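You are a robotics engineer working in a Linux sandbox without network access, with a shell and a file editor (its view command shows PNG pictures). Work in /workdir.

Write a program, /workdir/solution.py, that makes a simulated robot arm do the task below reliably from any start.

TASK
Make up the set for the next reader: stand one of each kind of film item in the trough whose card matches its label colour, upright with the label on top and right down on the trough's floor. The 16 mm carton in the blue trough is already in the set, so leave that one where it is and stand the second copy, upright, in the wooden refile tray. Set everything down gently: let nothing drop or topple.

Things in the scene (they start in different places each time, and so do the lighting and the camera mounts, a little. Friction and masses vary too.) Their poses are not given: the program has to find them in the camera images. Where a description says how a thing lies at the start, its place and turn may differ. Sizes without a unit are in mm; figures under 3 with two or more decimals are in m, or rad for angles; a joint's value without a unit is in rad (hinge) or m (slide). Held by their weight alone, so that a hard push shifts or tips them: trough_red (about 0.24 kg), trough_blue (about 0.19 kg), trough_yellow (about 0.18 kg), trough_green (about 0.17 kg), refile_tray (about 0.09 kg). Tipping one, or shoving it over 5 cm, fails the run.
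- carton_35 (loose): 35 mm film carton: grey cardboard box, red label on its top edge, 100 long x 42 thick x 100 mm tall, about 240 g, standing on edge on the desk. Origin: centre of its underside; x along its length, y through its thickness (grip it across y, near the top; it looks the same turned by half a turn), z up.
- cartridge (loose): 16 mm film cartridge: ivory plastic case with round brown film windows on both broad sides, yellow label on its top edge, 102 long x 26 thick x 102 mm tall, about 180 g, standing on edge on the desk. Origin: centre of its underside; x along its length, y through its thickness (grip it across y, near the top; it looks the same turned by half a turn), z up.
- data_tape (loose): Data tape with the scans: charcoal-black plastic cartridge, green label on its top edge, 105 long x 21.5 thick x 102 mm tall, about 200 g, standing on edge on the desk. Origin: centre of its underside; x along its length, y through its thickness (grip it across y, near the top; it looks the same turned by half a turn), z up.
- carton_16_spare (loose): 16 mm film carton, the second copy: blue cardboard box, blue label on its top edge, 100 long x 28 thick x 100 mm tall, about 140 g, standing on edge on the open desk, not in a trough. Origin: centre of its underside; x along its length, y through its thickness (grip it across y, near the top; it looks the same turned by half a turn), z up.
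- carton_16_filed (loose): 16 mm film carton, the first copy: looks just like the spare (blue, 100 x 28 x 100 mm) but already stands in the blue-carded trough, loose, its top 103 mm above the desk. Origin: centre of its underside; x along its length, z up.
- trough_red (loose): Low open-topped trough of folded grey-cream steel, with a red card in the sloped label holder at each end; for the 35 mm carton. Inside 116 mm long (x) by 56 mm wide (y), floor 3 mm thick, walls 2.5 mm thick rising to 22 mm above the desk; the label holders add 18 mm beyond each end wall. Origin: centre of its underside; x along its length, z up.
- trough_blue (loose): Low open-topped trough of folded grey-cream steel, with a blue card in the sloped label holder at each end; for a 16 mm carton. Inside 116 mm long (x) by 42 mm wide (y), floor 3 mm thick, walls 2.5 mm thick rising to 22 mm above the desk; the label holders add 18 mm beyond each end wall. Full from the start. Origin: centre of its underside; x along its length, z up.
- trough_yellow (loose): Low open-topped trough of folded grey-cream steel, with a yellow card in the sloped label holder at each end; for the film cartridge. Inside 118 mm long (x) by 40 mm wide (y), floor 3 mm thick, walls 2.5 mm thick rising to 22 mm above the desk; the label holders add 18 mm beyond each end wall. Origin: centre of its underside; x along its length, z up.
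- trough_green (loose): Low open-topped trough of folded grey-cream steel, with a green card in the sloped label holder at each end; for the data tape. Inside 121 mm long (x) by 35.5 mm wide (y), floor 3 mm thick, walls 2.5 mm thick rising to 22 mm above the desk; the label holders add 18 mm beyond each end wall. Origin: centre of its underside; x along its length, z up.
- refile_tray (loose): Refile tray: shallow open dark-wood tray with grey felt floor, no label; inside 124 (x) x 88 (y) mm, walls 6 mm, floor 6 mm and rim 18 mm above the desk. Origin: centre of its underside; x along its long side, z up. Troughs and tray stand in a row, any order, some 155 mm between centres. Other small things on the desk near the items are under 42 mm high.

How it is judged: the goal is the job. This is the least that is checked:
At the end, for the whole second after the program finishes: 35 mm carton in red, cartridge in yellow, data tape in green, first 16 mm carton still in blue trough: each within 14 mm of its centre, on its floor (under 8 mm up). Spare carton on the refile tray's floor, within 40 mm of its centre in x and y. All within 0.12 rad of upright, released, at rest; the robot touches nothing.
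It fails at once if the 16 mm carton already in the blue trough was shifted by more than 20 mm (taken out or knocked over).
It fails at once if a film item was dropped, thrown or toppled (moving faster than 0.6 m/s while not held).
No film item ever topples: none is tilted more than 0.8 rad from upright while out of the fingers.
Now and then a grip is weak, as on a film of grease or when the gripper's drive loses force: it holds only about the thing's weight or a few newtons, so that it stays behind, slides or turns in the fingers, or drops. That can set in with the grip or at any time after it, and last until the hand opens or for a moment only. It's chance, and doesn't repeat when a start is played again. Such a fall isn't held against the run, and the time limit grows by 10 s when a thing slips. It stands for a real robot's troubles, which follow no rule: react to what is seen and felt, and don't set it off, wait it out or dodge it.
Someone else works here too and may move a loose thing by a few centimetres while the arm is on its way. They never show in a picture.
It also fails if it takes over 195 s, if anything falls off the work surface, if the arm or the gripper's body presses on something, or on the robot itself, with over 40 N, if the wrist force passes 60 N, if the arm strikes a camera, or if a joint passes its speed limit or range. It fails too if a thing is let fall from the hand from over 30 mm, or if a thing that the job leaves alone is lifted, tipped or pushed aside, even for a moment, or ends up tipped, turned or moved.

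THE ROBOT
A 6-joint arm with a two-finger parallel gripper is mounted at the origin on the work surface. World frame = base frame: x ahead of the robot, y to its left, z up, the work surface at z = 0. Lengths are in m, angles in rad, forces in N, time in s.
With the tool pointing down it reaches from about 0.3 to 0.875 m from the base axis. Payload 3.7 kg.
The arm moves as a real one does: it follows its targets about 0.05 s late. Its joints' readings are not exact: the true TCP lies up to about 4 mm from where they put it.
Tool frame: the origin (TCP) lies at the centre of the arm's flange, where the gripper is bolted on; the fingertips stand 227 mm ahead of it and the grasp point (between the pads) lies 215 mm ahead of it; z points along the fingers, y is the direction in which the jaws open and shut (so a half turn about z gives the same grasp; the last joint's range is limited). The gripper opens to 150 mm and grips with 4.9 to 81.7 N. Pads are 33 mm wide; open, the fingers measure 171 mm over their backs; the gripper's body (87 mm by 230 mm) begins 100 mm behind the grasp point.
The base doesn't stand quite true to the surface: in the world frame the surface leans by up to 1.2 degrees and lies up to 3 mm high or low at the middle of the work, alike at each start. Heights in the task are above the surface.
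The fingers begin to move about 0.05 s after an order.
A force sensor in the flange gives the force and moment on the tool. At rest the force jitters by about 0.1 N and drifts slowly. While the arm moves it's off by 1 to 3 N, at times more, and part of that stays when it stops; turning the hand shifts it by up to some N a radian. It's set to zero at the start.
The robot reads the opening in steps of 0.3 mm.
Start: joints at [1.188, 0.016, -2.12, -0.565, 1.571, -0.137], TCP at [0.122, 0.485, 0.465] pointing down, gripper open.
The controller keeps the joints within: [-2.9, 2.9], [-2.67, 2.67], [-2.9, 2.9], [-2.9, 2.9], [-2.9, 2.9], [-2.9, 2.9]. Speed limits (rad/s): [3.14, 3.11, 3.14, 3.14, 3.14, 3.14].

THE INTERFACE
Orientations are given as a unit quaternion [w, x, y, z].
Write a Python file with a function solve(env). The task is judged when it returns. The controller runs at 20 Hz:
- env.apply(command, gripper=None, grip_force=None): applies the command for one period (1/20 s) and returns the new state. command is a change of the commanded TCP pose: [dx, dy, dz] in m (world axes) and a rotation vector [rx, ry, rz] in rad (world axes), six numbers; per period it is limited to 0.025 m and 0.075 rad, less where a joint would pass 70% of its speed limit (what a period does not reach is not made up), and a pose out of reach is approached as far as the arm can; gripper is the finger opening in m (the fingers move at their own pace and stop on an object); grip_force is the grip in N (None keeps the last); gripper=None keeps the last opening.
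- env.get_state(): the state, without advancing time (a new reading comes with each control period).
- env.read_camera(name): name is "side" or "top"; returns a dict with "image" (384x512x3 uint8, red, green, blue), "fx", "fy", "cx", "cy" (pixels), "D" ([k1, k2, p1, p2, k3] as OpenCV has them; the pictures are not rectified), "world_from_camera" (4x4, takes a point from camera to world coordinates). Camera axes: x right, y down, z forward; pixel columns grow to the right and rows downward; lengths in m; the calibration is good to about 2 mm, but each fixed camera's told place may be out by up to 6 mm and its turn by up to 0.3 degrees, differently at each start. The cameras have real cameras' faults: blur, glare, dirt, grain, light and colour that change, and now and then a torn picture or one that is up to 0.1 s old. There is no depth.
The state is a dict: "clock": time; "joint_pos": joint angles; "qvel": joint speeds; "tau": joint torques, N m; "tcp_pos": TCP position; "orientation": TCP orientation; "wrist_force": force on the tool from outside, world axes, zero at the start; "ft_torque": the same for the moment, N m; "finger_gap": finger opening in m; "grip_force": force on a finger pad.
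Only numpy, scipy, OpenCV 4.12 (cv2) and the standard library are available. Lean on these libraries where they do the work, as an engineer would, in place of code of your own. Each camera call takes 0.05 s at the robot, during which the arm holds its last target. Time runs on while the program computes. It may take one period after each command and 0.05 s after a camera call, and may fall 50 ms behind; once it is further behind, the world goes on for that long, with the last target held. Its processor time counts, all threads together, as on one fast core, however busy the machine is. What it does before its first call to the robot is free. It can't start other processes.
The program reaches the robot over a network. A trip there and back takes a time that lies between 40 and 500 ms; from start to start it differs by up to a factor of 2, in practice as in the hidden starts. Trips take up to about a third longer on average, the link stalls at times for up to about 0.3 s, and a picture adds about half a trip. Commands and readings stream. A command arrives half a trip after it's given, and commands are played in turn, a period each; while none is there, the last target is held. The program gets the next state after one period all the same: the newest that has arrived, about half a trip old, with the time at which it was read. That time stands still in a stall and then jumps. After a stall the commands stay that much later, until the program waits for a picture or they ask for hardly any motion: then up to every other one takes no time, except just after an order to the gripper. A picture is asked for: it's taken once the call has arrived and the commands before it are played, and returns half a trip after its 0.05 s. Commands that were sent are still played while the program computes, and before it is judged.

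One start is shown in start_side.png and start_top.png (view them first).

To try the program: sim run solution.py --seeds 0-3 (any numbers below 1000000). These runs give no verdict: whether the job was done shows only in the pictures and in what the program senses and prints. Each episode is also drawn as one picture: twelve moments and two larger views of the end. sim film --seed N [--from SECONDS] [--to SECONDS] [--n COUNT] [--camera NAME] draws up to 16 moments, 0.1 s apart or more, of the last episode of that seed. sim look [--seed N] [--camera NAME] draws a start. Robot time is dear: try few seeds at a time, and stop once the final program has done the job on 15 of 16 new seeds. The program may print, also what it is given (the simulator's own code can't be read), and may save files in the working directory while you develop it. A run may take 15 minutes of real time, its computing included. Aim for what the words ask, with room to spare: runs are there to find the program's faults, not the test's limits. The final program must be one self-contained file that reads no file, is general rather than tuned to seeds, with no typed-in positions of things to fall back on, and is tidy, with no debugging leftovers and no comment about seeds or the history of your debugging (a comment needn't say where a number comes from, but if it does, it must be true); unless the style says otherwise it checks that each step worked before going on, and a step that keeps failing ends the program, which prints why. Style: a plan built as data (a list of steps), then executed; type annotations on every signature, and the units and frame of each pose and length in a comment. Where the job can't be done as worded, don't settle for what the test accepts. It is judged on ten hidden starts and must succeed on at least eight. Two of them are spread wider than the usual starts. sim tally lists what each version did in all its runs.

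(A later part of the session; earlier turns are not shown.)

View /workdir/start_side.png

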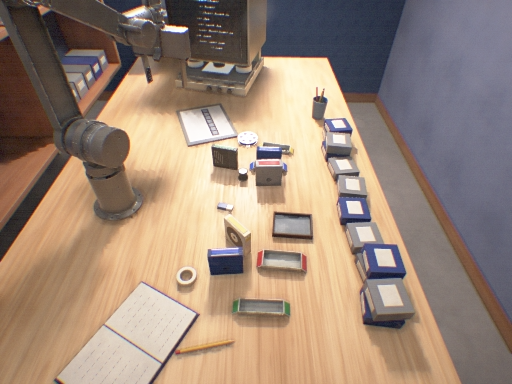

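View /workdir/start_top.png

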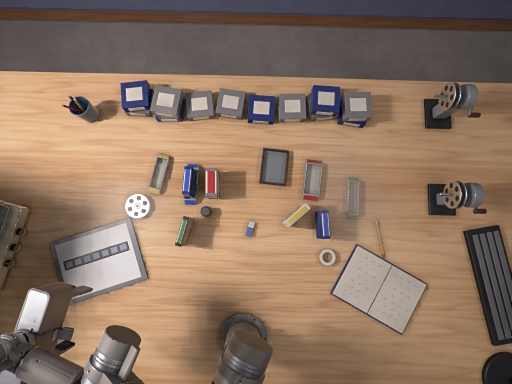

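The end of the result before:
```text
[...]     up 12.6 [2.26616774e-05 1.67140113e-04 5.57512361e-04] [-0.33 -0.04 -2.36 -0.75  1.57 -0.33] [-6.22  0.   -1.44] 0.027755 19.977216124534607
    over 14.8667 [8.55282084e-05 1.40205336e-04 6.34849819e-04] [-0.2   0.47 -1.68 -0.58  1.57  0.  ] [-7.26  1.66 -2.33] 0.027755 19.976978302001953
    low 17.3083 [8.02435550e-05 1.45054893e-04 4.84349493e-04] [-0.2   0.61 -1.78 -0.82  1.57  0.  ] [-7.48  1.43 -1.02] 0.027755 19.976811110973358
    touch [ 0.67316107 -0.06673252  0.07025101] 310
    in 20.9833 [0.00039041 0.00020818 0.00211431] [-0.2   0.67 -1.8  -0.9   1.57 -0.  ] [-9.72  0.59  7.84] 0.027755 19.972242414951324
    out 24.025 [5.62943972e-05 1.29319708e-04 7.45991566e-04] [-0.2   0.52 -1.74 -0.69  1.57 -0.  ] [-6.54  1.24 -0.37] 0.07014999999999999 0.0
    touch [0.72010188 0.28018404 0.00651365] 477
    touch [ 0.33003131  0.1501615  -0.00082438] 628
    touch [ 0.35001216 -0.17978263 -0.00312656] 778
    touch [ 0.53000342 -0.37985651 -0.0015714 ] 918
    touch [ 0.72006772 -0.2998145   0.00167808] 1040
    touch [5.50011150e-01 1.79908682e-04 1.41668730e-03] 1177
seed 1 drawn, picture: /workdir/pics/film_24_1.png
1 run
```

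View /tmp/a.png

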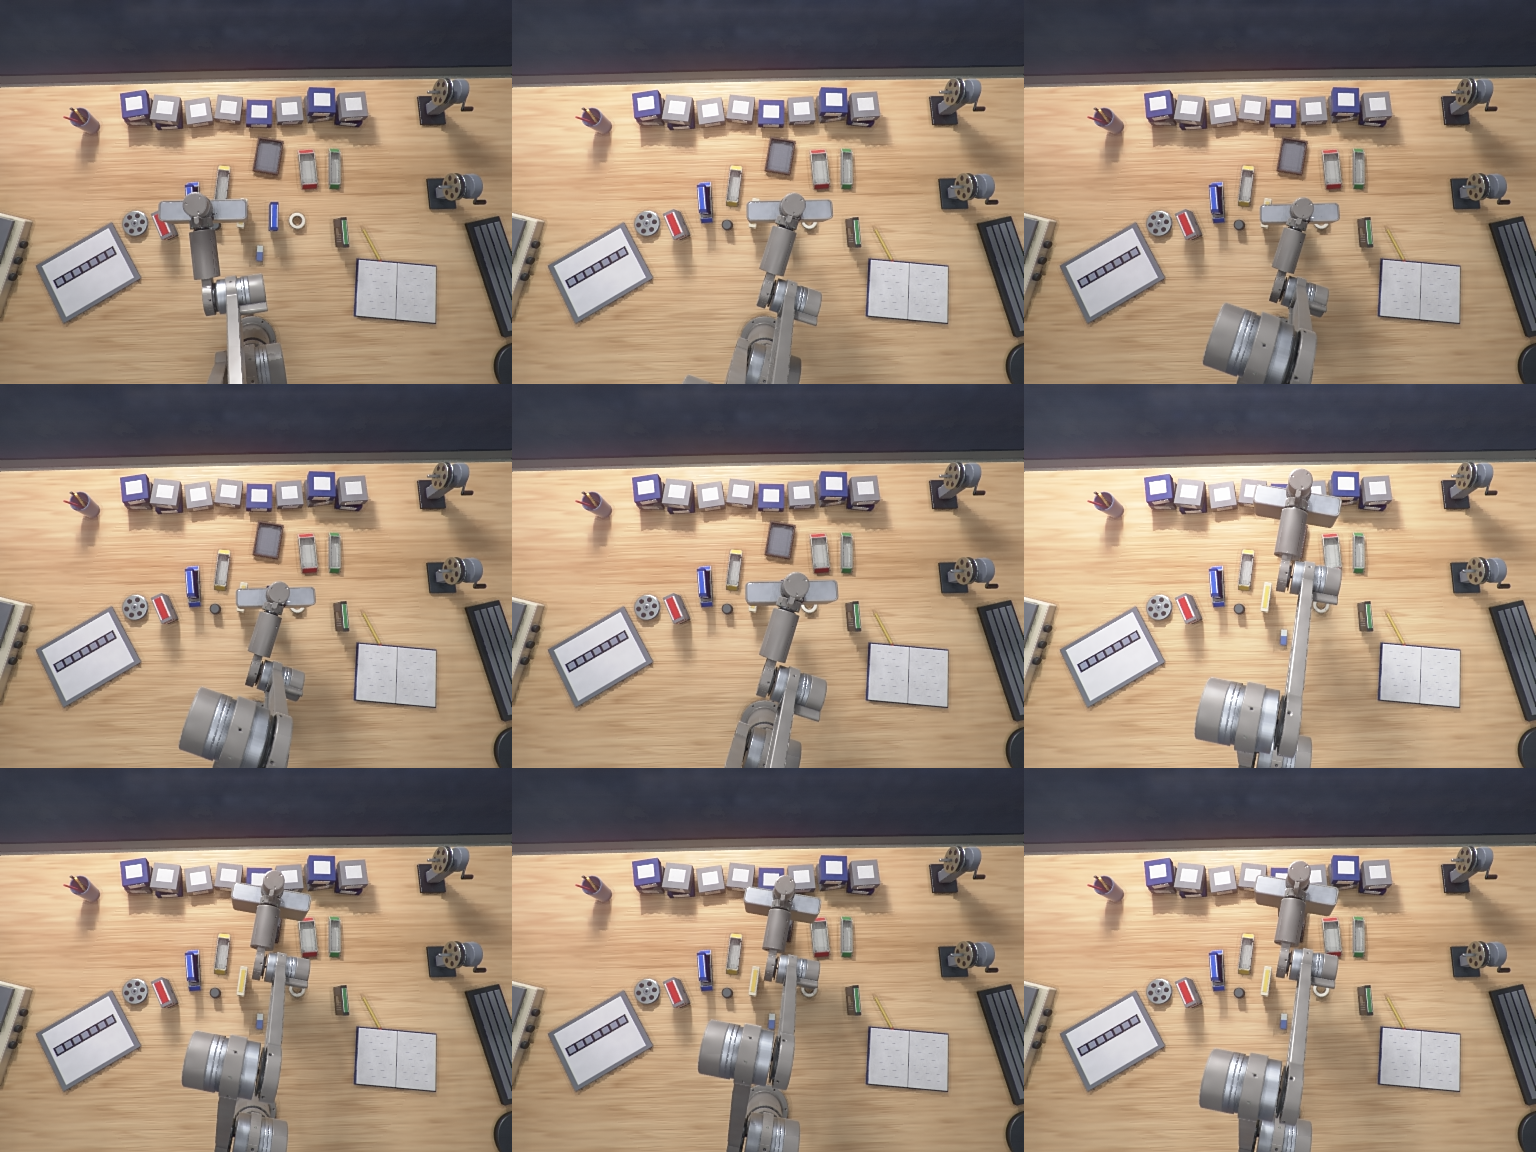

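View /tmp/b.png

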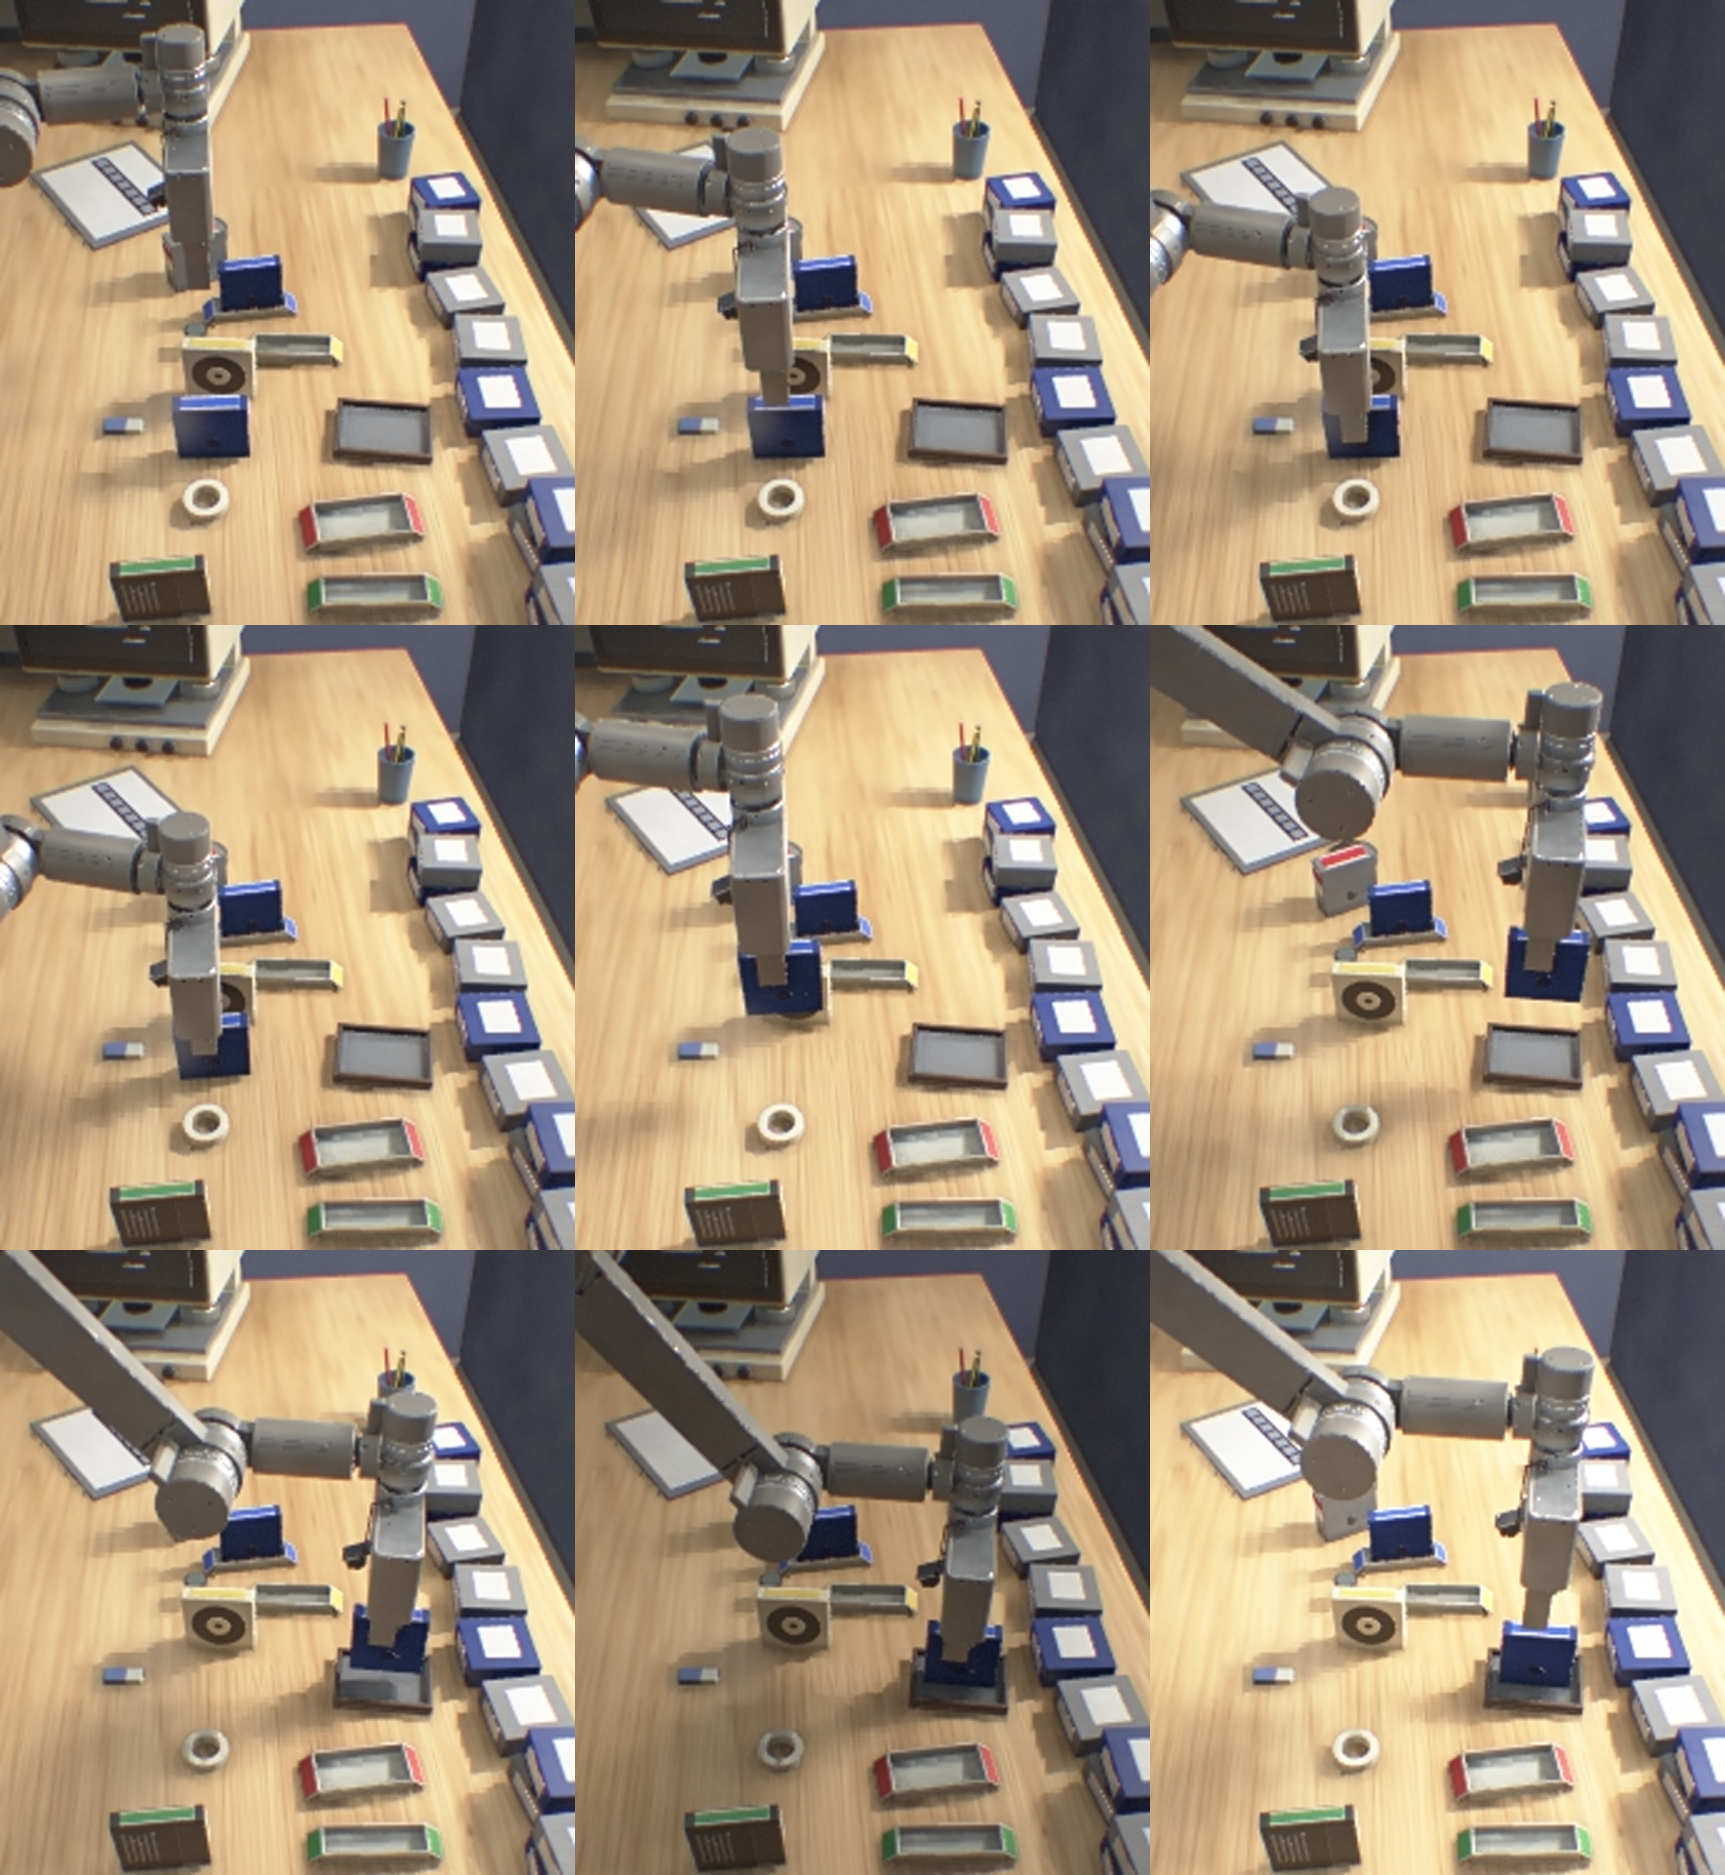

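```bash
cd /workdir; python3 - <<'E'
import pickle,cv2,numpy as np
np.set_printoptions(precision=4,suppress=True,linewidth=150)
log,pics=pickle.load(open('data/exp1.pkl','rb'))
for a,b in ((118,185),(272,335),(440,485)):
  for i in range(a,b):
    P,s=log[i];print(i,round(s['clock'],2),round(P[2]-.227,4),round(s['tcp_pos'][2]-.227,4),s['wrist_force'].round(1),s['ft_torque'].round(2),round(s['finger_gap'],4),round(s['grip_force'],1))
  print()
T=np.array([[0.72010188,0.28018404,0.00651365],[ 0.33003131,0.1501615,-0.00082438],[ 0.35001216,-0.17978263,-0.00312656],[ 0.53000342,-0.37985651,-0.0015714 ],[ 0.72006772,-0.2998145,0.00167808],[.55,0,.0014167]])
A=np.c_[T[:,0]-.55,T[:,1],np.ones(6)];c=np.linalg.lstsq(A,T[:,2])[0];print(c,A@c-T[:,2])
E
```

```text
118 7.45 0.0611 0.0694 [-6.6  0.9  0.3] [-0.03  0.02 -0.01] 0.0701 0.0
119 7.5 0.0603 0.0665 [-6.5  0.7  0.7] [-0.02  0.02 -0.01] 0.0701 0.0
120 7.56 0.06 0.0637 [-6.4  0.2  0.1] [-0.03  0.01 -0.02] 0.0701 0.0
121 7.61 0.06 0.062 [-6.3  0.8 -0.4] [-0.01  0.02 -0.02] 0.0701 0.0
122 7.65 0.06 0.061 [-5.7 -0.1  0. ] [-0.02  0.01 -0.02] 0.0701 0.0
123 7.71 0.06 0.0602 [-5.5  0.6  0.2] [-0.03  0.01 -0.02] 0.0701 0.0
124 7.76 0.06 0.0601 [-5.6  0.2  0.7] [-0.02  0.01 -0.02] 0.0701 0.0
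125 7.81 0.06 0.0602 [-5.5  0.6  0.7] [-0.02  0.01 -0.02] 0.0701 0.0
126 7.85 0.06 0.0602 [-5.7  0.6  0.8] [-0.03 -0.   -0.02] 0.0701 0.0
127 8.44 0.06 0.0607 [-5.7  0.4  0.9] [-0.03  0.   -0.02] 0.0701 0.0
128 8.49 0.06 0.0607 [-5.5  0.4  0.9] [-0.02  0.   -0.02] 0.0701 0.0
129 8.54 0.06 0.0606 [-5.7  0.4  0.9] [-0.02  0.02 -0.02] 0.0701 0.0
130 8.59 0.06 0.0607 [-5.5  0.3  1. ] [-0.02  0.   -0.01] 0.0692 0.0
131 8.64 0.06 0.0607 [-5.7  0.3  1. ] [-0.02  0.01 -0.01] 0.064 0.0
132 8.69 0.06 0.0606 [-5.7  0.3  1. ] [-0.03  0.01 -0.02] 0.0564 0.0
133 8.74 0.06 0.0607 [-5.8 -2.   1.9] [-0.41  0.04 -0.03] 0.0479 0.4
134 8.79 0.06 0.0607 [-5.3  0.2  1.7] [-0.16 -0.03 -0.03] 0.0393 0.2
135 8.84 0.06 0.0607 [-6.5 -1.9  1. ] [-0.46  0.16 -0.03] 0.0305 5.1
136 8.89 0.06 0.0607 [-6.3  0.   4. ] [-0.14  0.18 -0.01] 0.0278 20.0
137 8.94 0.06 0.0607 [-6.3 -0.   2. ] [-0.11  0.14 -0.01] 0.0278 20.0
138 8.98 0.06 0.0607 [-6.3  0.3  1.9] [-0.13  0.13 -0.01] 0.0278 20.0
139 9.04 0.06 0.0607 [-6.3  0.1  1.9] [-0.12  0.13 -0.01] 0.0278 20.0
140 9.09 0.06 0.0607 [-6.3  0.1  1.9] [-0.11  0.13 -0.02] 0.0278 20.0
141 9.12 0.06 0.0607 [-6.4  0.3  1.8] [-0.12  0.14 -0.02] 0.0278 20.0
142 9.19 0.06 0.0607 [-6.2  0.1  1.9] [-0.12  0.13 -0.02] 0.0278 20.0
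143 9.24 0.06 0.0607 [-6.3  0.2  1.8] [-0.11  0.14 -0.01] 0.0278 20.0
144 9.29 0.06 0.0607 [-6.4  0.4  1.9] [-0.12  0.14 -0.01] 0.0278 20.0
145 9.34 0.06 0.0607 [-6.3  0.   1.9] [-0.12  0.14 -0.  ] 0.0278 20.0
146 9.39 0.06 0.0607 [-6.2  0.2  1.9] [-0.11  0.14 -0.01] 0.0278 20.0
147 9.43 0.06 0.0607 [-6.1  0.2  1.8] [-0.13  0.14 -0.02] 0.0278 20.0
148 9.49 0.06 0.0607 [-6.2  0.3  1.9] [-0.12  0.12 -0.01] 0.0278 20.0
149 9.54 0.06 0.0607 [-6.1  0.2  1.8] [-0.12  0.14 -0.01] 0.0278 20.0
150 9.59 0.06 0.0607 [-6.2  0.1  1.9] [-0.12  0.13 -0.01] 0.0278 20.0
151 9.64 0.06 0.0607 [-6.1  0.1  1.9] [-0.12  0.13 -0.01] 0.0278 20.0
152 9.69 0.06 0.0607 [-6.1  0.2  1.9] [-0.12  0.15 -0.02] 0.0278 20.0
153 10.27 0.0603 0.0607 [-6.1  0.2  1.8] [-0.11  0.13 -0.01] 0.0278 20.0
154 10.32 0.0613 0.0607 [-6.2  0.1  2. ] [-0.12  0.14 -0.02] 0.0278 20.0
155 10.37 0.063 0.0607 [-6.3  0.1  1.8] [-0.12  0.13 -0.01] 0.0278 20.0
156 10.42 0.0653 0.0608 [-5.8  0.7 -0.7] [-0.02  0.02 -0.02] 0.0278 20.0
157 10.47 0.0682 0.0609 [-5.4  0.7 -1.1] [-0.03  0.   -0.  ] 0.0278 20.0
158 10.5 0.0717 0.0611 [-5.4  1.1 -1.5] [-0.01  0.03  0.  ] 0.0278 20.0
159 10.57 0.0757 0.0629 [-6.3  0.8 -3. ] [-0.01  0.08 -0.02] 0.0278 20.0
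160 10.62 0.0802 0.0655 [-5.4  0.4 -3. ] [-0.01  0.04 -0.02] 0.0278 20.0
161 10.67 0.0852 0.0688 [-6.3  0.6 -2.2] [-0.02  0.02 -0.03] 0.0278 20.0
162 10.72 0.0906 0.0723 [-6.2 -0.1 -2.1] [-0.02  0.03 -0.03] 0.0278 20.0
163 10.76 0.0964 0.0757 [-6.4  0.5 -3.2] [-0.03  0.04 -0.02] 0.0278 20.0
164 10.82 0.1024 0.081 [-6.4  1.5 -2.6] [-0.01  0.04 -0.01] 0.0278 20.0
165 10.87 0.1087 0.0862 [-6.6  0.7 -2.1] [-0.02  0.03 -0.02] 0.0278 20.0
166 10.92 0.1152 0.0918 [-6.   1.1 -2.5] [-0.01  0.04 -0.02] 0.0278 20.0
167 10.97 0.1217 0.0976 [-6.   1.2 -1.3] [-0.    0.03 -0.  ] 0.0278 20.0
168 11.02 0.1283 0.1038 [-6.1  0.7 -2.3] [-0.02  0.04 -0.01] 0.0278 20.0
169 11.07 0.1348 0.1102 [-6.7  0.5 -2. ] [-0.02  0.04 -0.02] 0.0278 20.0
170 11.11 0.1413 0.1157 [-6.4  0.4 -2.5] [-0.01  0.06 -0.02] 0.0278 20.0
171 11.15 0.1476 0.1212 [-5.6 -0.  -2.4] [-0.01  0.03 -0.03] 0.0278 20.0
172 11.22 0.1536 0.1301 [-6.4  0.5 -2.1] [-0.02  0.05 -0.02] 0.0278 20.0
173 11.27 0.1594 0.1368 [-5.9  0.5 -2.4] [-0.02  0.04 -0.02] 0.0278 20.0
174 11.32 0.1648 0.1433 [-5.9  2.3 -1.6] [-0.02  0.03 -0.01] 0.0278 20.0
175 11.37 0.1698 0.1496 [-5.2  0.8 -1.2] [-0.02  0.03 -0.02] 0.0278 20.0
176 11.4 0.1743 0.1537 [-6.1  0.1 -2.4] [-0.01  0.04 -0.02] 0.0278 20.0
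177 11.47 0.1783 0.1615 [-5.2  0.2 -2.4] [-0.02  0.04 -0.02] 0.0278 20.0
178 11.52 0.1818 0.1669 [-5.8  0.1 -2.2] [-0.01  0.04 -0.01] 0.0278 20.0
179 11.57 0.1847 0.172 [-6.   0.4 -2.5] [-0.02  0.05 -0.02] 0.0278 20.0
180 11.61 0.187 0.1758 [-6.8  0.6 -2.3] [-0.01  0.05 -0.01] 0.0278 20.0
181 11.67 0.1887 0.1805 [-6.7 -0.6 -2.3] [-0.02  0.05 -0.03] 0.0278 20.0
182 11.72 0.1897 0.1839 [-6.1 -0.1 -1.9] [-0.02  0.05 -0.03] 0.0278 20.0
183 11.77 0.19 0.1867 [-6.   0.9 -2.2] [-0.01  0.06 -0.01] 0.0278 20.0
184 11.82 0.19 0.1888 [-6.4  0.2 -1.9] [-0.02  0.04 -0.03] 0.0278 20.0

272 17.81 0.078 0.0749 [-7.3  1.5 -2.5] [-0.01  0.08 -0.03] 0.0278 20.0
273 17.86 0.078 0.075 [-6.   1.7 -0.7] [-0.01 -0.02 -0.03] 0.0278 20.0
274 17.91 0.078 0.0758 [-6.8  1.4 -1.5] [-0.02  0.03 -0.04] 0.0278 20.0
275 17.96 0.078 0.0767 [-7.3  1.5 -2.2] [-0.01  0.04 -0.04] 0.0278 20.0
276 18.01 0.078 0.0774 [-7.5  1.4 -1.9] [-0.01  0.03 -0.03] 0.0278 20.0
277 18.06 0.0777 0.078 [-6.9  1.4 -1.9] [-0.01  0.03 -0.04] 0.0278 20.0
278 18.1 0.0774 0.0782 [-6.9  1.3 -1.9] [-0.02  0.03 -0.03] 0.0278 20.0
279 18.15 0.0771 0.0784 [-7.   1.  -1.9] [-0.02  0.04 -0.05] 0.0278 20.0
280 18.19 0.0768 0.0784 [-7.   0.9 -1.5] [-0.01  0.03 -0.05] 0.0278 20.0
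281 18.25 0.0765 0.0785 [-6.7  0.9 -1.6] [-0.01  0.04 -0.04] 0.0278 20.0
282 18.31 0.0762 0.0787 [-6.8  0.6 -1.9] [-0.01  0.03 -0.04] 0.0278 20.0
283 18.36 0.0759 0.0789 [-7.1  1.  -1.5] [-0.02  0.03 -0.05] 0.0278 20.0
284 18.41 0.0756 0.0788 [-7.1  0.8 -1.4] [-0.01  0.05 -0.04] 0.0278 20.0
285 18.46 0.0753 0.0785 [-7.6  0.7 -1.5] [-0.02  0.04 -0.04] 0.0278 20.0
286 18.51 0.075 0.0781 [-7.7  1.1 -1.7] [ 0.    0.04 -0.05] 0.0278 20.0
287 18.56 0.0747 0.0776 [-7.4  0.8 -1.9] [-0.01  0.04 -0.04] 0.0278 20.0
288 18.61 0.0744 0.0771 [-6.9  1.3 -1.8] [-0.01  0.04 -0.04] 0.0278 20.0
289 18.66 0.0741 0.0766 [-6.7  0.9 -1.5] [-0.01  0.03 -0.04] 0.0278 20.0
290 18.69 0.0738 0.0762 [-6.5  0.9 -1.5] [-0.02  0.04 -0.03] 0.0278 20.0
291 18.76 0.0735 0.0756 [-6.5  0.6 -1.8] [-0.01  0.03 -0.04] 0.0278 20.0
292 18.81 0.0732 0.0752 [-6.5  1.  -2. ] [-0.02  0.04 -0.04] 0.0278 20.0
293 18.86 0.0729 0.0748 [-6.6  0.7 -1.5] [-0.01  0.03 -0.05] 0.0278 20.0
294 18.91 0.0726 0.0745 [-6.5  0.4 -1.7] [-0.02  0.04 -0.05] 0.0278 20.0
295 18.96 0.0723 0.0742 [-6.4  0.3 -1.5] [-0.01  0.03 -0.05] 0.0278 20.0
296 19.01 0.072 0.0738 [-6.7  0.3 -1.4] [-0.02  0.03 -0.04] 0.0278 20.0
297 19.06 0.0717 0.0735 [-6.7  0.3 -1.7] [-0.02  0.04 -0.05] 0.0278 20.0
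298 19.1 0.0714 0.0733 [-6.6  0.6 -1.7] [-0.01  0.04 -0.04] 0.0278 20.0
299 19.16 0.0711 0.0729 [-7.   0.3 -1.5] [-0.02  0.03 -0.04] 0.0278 20.0
300 19.21 0.0708 0.0726 [-6.9  0.5 -1.4] [-0.01  0.03 -0.04] 0.0278 20.0
301 19.26 0.0705 0.0723 [-6.5  0.3 -1.4] [-0.03  0.03 -0.04] 0.0278 20.0
302 19.31 0.0702 0.072 [-6.2  0.6 -1.5] [-0.01  0.04 -0.04] 0.0278 20.0
303 19.36 0.0699 0.0717 [-6.2  0.9 -1.7] [-0.01  0.03 -0.03] 0.0278 20.0
304 19.41 0.0696 0.0714 [-6.2  0.6 -1.7] [-0.02  0.03 -0.05] 0.0278 20.0
305 19.46 0.0693 0.0711 [-6.2  0.5 -1.5] [-0.01  0.03 -0.05] 0.0278 20.0
306 19.51 0.069 0.0708 [-6.4  0.6 -1.5] [-0.02  0.02 -0.04] 0.0278 20.0
307 19.56 0.0687 0.0705 [-6.5  0.5 -1.6] [-0.02  0.04 -0.05] 0.0278 20.0
308 19.6 0.0684 0.0703 [-6.9  0.4  0.7] [-0.    0.15 -0.04] 0.0278 20.0
309 19.66 0.0681 0.0703 [-8.4  0.9  2.6] [ 0.12  0.46 -0.04] 0.0278 20.0
310 19.71 0.0681 0.0702 [-8.8  0.8  4. ] [ 0.13  0.57 -0.05] 0.0278 20.0
311 19.76 0.0681 0.0702 [-9.2  1.   5.6] [ 0.17  0.73 -0.05] 0.0278 20.0
312 19.81 0.0681 0.0702 [-9.6  0.6  7.5] [ 0.21  0.88 -0.06] 0.0278 20.0
313 19.86 0.0681 0.0702 [-9.6  0.6  7.9] [ 0.19  0.9  -0.06] 0.0278 20.0
314 19.91 0.0681 0.0702 [-9.6  0.5  7.6] [ 0.19  0.9  -0.06] 0.0278 20.0
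315 19.96 0.0681 0.0702 [-9.8  0.7  7.8] [ 0.19  0.91 -0.06] 0.0278 20.0
316 20.01 0.0681 0.0702 [-9.6  0.8  7.6] [ 0.2   0.91 -0.05] 0.0278 20.0
317 20.06 0.0681 0.0702 [-9.8  0.8  7.8] [ 0.19  0.91 -0.06] 0.0278 20.0
318 20.09 0.0681 0.0702 [-9.5  0.7  7.6] [ 0.2   0.91 -0.06] 0.0278 20.0
319 20.16 0.0681 0.0702 [-9.7  0.8  7.7] [ 0.21  0.91 -0.06] 0.0278 20.0
320 20.2 0.0681 0.0702 [-9.7  0.7  7.9] [ 0.2   0.9  -0.07] 0.0278 20.0
321 20.26 0.0681 0.0702 [-9.8  0.6  7.7] [ 0.21  0.92 -0.05] 0.0278 20.0
322 20.31 0.0681 0.0702 [-9.7  0.6  7.6] [ 0.19  0.91 -0.06] 0.0278 20.0
323 20.36 0.0681 0.0702 [-9.9  0.7  7.6] [ 0.19  0.91 -0.06] 0.0278 20.0
324 20.41 0.0681 0.0702 [-9.6  0.6  7.7] [ 0.21  0.91 -0.07] 0.0278 20.0
325 20.46 0.0681 0.0702 [-9.6  0.7  7.7] [ 0.2   0.91 -0.06] 0.0278 20.0
326 21.04 0.0681 0.0702 [-9.9  0.5  7.8] [ 0.19  0.91 -0.06] 0.0278 20.0
327 21.09 0.0681 0.0702 [-9.6  0.6  7.7] [ 0.19  0.91 -0.06] 0.0278 20.0
328 21.14 0.0681 0.0702 [-9.7  0.4  7.8] [ 0.2   0.92 -0.06] 0.0278 20.0
329 21.19 0.0681 0.0701 [-6.5  1.   0.3] [ 0.05 -0.04 -0.06] 0.0287 0.0
330 21.24 0.0681 0.0696 [-7.1  0.7 -0.2] [-0.    0.03 -0.04] 0.0339 0.0
331 21.28 0.0681 0.0693 [-7.1  1.2 -0.3] [-0.01  0.03 -0.04] 0.0403 0.0
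332 21.33 0.0681 0.0689 [-7.2  1.4  0.1] [-0.02  0.03 -0.04] 0.0485 0.0
333 21.39 0.0681 0.0688 [-7.3  1.2  0.2] [-0.02  0.02 -0.04] 0.0586 0.0
334 21.44 0.0681 0.0688 [-7.4  1.2  0.2] [-0.03  0.02 -0.04] 0.0659 0.0

440 27.27 0.015 0.015 [-5.8  0.4 -0.5] [-0.02  0.04 -0.03] 0.0006 0.0
441 27.32 0.015 0.0153 [-6.1  0.3 -0.4] [-0.01  0.02 -0.02] 0.0006 0.0
442 27.38 0.0147 0.0155 [-6.3  0.5 -0.5] [-0.02  0.03 -0.03] 0.0006 0.0
443 27.42 0.0144 0.0155 [-6.2  0.5 -0.6] [-0.02  0.03 -0.02] 0.0006 0.0
444 27.47 0.0141 0.0156 [-6.5  0.3 -0.7] [-0.01  0.04 -0.02] 0.0006 0.0
445 27.52 0.0138 0.0157 [-6.7  0.3 -0.5] [-0.02  0.03 -0.03] 0.0006 0.0
446 27.57 0.0135 0.0158 [-6.7  0.5 -0.5] [-0.    0.02 -0.02] 0.0006 0.0
447 27.62 0.0132 0.016 [-6.3  0.4 -0.2] [-0.01  0.03 -0.03] 0.0006 0.0
448 27.68 0.0129 0.0161 [-6.2  0.2 -0. ] [-0.02  0.02 -0.03] 0.0006 0.0
449 27.73 0.0126 0.0159 [-6.3  0.6 -0. ] [-0.02  0.02 -0.03] 0.0006 0.0
450 27.77 0.0123 0.0155 [-6.4  0.5  0.3] [-0.02  0.01 -0.02] 0.0006 0.0
451 27.82 0.012 0.0151 [-6.4  0.6  0.3] [-0.02  0.02 -0.02] 0.0006 0.0
452 27.88 0.0117 0.0144 [-6.2  0.8 -0.3] [-0.02  0.01 -0.01] 0.0006 0.0
453 27.92 0.0114 0.0139 [-6.3  0.9 -0.4] [-0.02  0.03 -0.02] 0.0006 0.0
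454 27.98 0.0111 0.0133 [-6.3  0.9  0.1] [-0.01  0.02 -0.01] 0.0006 0.0
455 28.02 0.0108 0.0129 [-5.9  0.8  0.1] [-0.02  0.01 -0.01] 0.0006 0.0
456 28.07 0.0105 0.0125 [-5.6  0.5  0.1] [-0.02  0.02 -0.03] 0.0006 0.0
457 28.12 0.0102 0.0123 [-5.7  0.7  0.3] [-0.01  0.02 -0.02] 0.0006 0.0
458 28.18 0.0099 0.0119 [-5.6  0.5 -0. ] [-0.01  0.01 -0.02] 0.0006 0.0
459 28.23 0.0096 0.0116 [-5.3  0.5 -0.2] [-0.01  0.03 -0.02] 0.0006 0.0
460 28.27 0.0093 0.0112 [-5.5  0.1 -0. ] [-0.02  0.01 -0.02] 0.0006 0.0
461 28.32 0.009 0.011 [-5.3  0.2 -0.1] [-0.01  0.02 -0.02] 0.0006 0.0
462 28.35 0.0087 0.0108 [-5.3  0.3  0.1] [-0.02  0.   -0.02] 0.0006 0.0
463 28.43 0.0084 0.0104 [-5.9 -0.3  0.2] [-0.02  0.02 -0.03] 0.0006 0.0
464 28.48 0.0081 0.0101 [-5.4 -0.1  0.5] [-0.03  0.01 -0.03] 0.0006 0.0
465 28.52 0.0078 0.0098 [-5.8  0.2  0.3] [-0.02  0.02 -0.03] 0.0006 0.0
466 28.56 0.0075 0.0096 [-5.8 -0.1  0.1] [-0.01  0.01 -0.02] 0.0006 0.0
467 28.62 0.0072 0.0092 [-5.8  0.2 -0. ] [-0.02  0.02 -0.02] 0.0006 0.0
468 28.67 0.0069 0.009 [-6.   0.  -0.2] [-0.03  0.02 -0.03] 0.0006 0.0
469 28.73 0.0066 0.0086 [-6.2  0.4 -0.3] [-0.01  0.02 -0.03] 0.0006 0.0
470 28.77 0.0063 0.0083 [-5.8  0.1 -0.1] [-0.01  0.03 -0.03] 0.0006 0.0
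471 28.82 0.006 0.008 [-5.7  0.3 -0.1] [-0.02  0.03 -0.03] 0.0006 0.0
472 28.88 0.0057 0.0076 [-6.   0.7 -0.1] [-0.02  0.03 -0.02] 0.0006 0.0
473 28.92 0.0054 0.0073 [-5.9  0.6 -0.4] [-0.01  0.02 -0.01] 0.0006 0.0
474 28.98 0.0051 0.0069 [-5.7  0.8 -0.1] [-0.02  0.02 -0.01] 0.0006 0.0
475 29.02 0.0048 0.0066 [-5.6  1.1  0.1] [-0.02  0.01 -0.01] 0.0006 0.1
476 29.07 0.0045 0.0065 [-11.4  -0.7   7.3] [-0.46  1.41 -0.03] 0.0006 3.9
477 29.12 0.0055 0.0065 [-12.9  -1.    8.1] [-0.59  1.77 -0.03] 0.0006 4.2
478 29.18 0.0084 0.0065 [-16.2  -2.2  11.8] [-0.81  2.51 -0.01] 0.0006 5.9
479 29.22 0.0133 0.0064 [-18.6  -3.   14.3] [-1.01  3.11 -0.02] 0.0006 7.3
480 29.27 0.0198 0.0064 [-19.2  -3.1  15.7] [-1.05  3.25 -0.02] 0.0006 7.9
481 29.32 0.028 0.0065 [-9.4 -0.3  3.4] [-0.29  0.89 -0.02] 0.0006 2.0
482 29.38 0.0375 0.0077 [-5.7  1.4 -0.9] [-0.01  0.02 -0.01] 0.0006 0.0
483 29.43 0.048 0.011 [-6.3  0.6 -1.4] [-0.02  0.02 -0.03] 0.0006 0.0
484 29.48 0.0594 0.0171 [-6.4  1.2 -1.8] [-0.02  0.02 -0.01] 0.0006 0.0

[0.0159 0.0079 0.0015] [-0.0001  0.      0.     -0.0002  0.0002  0.0001]
```

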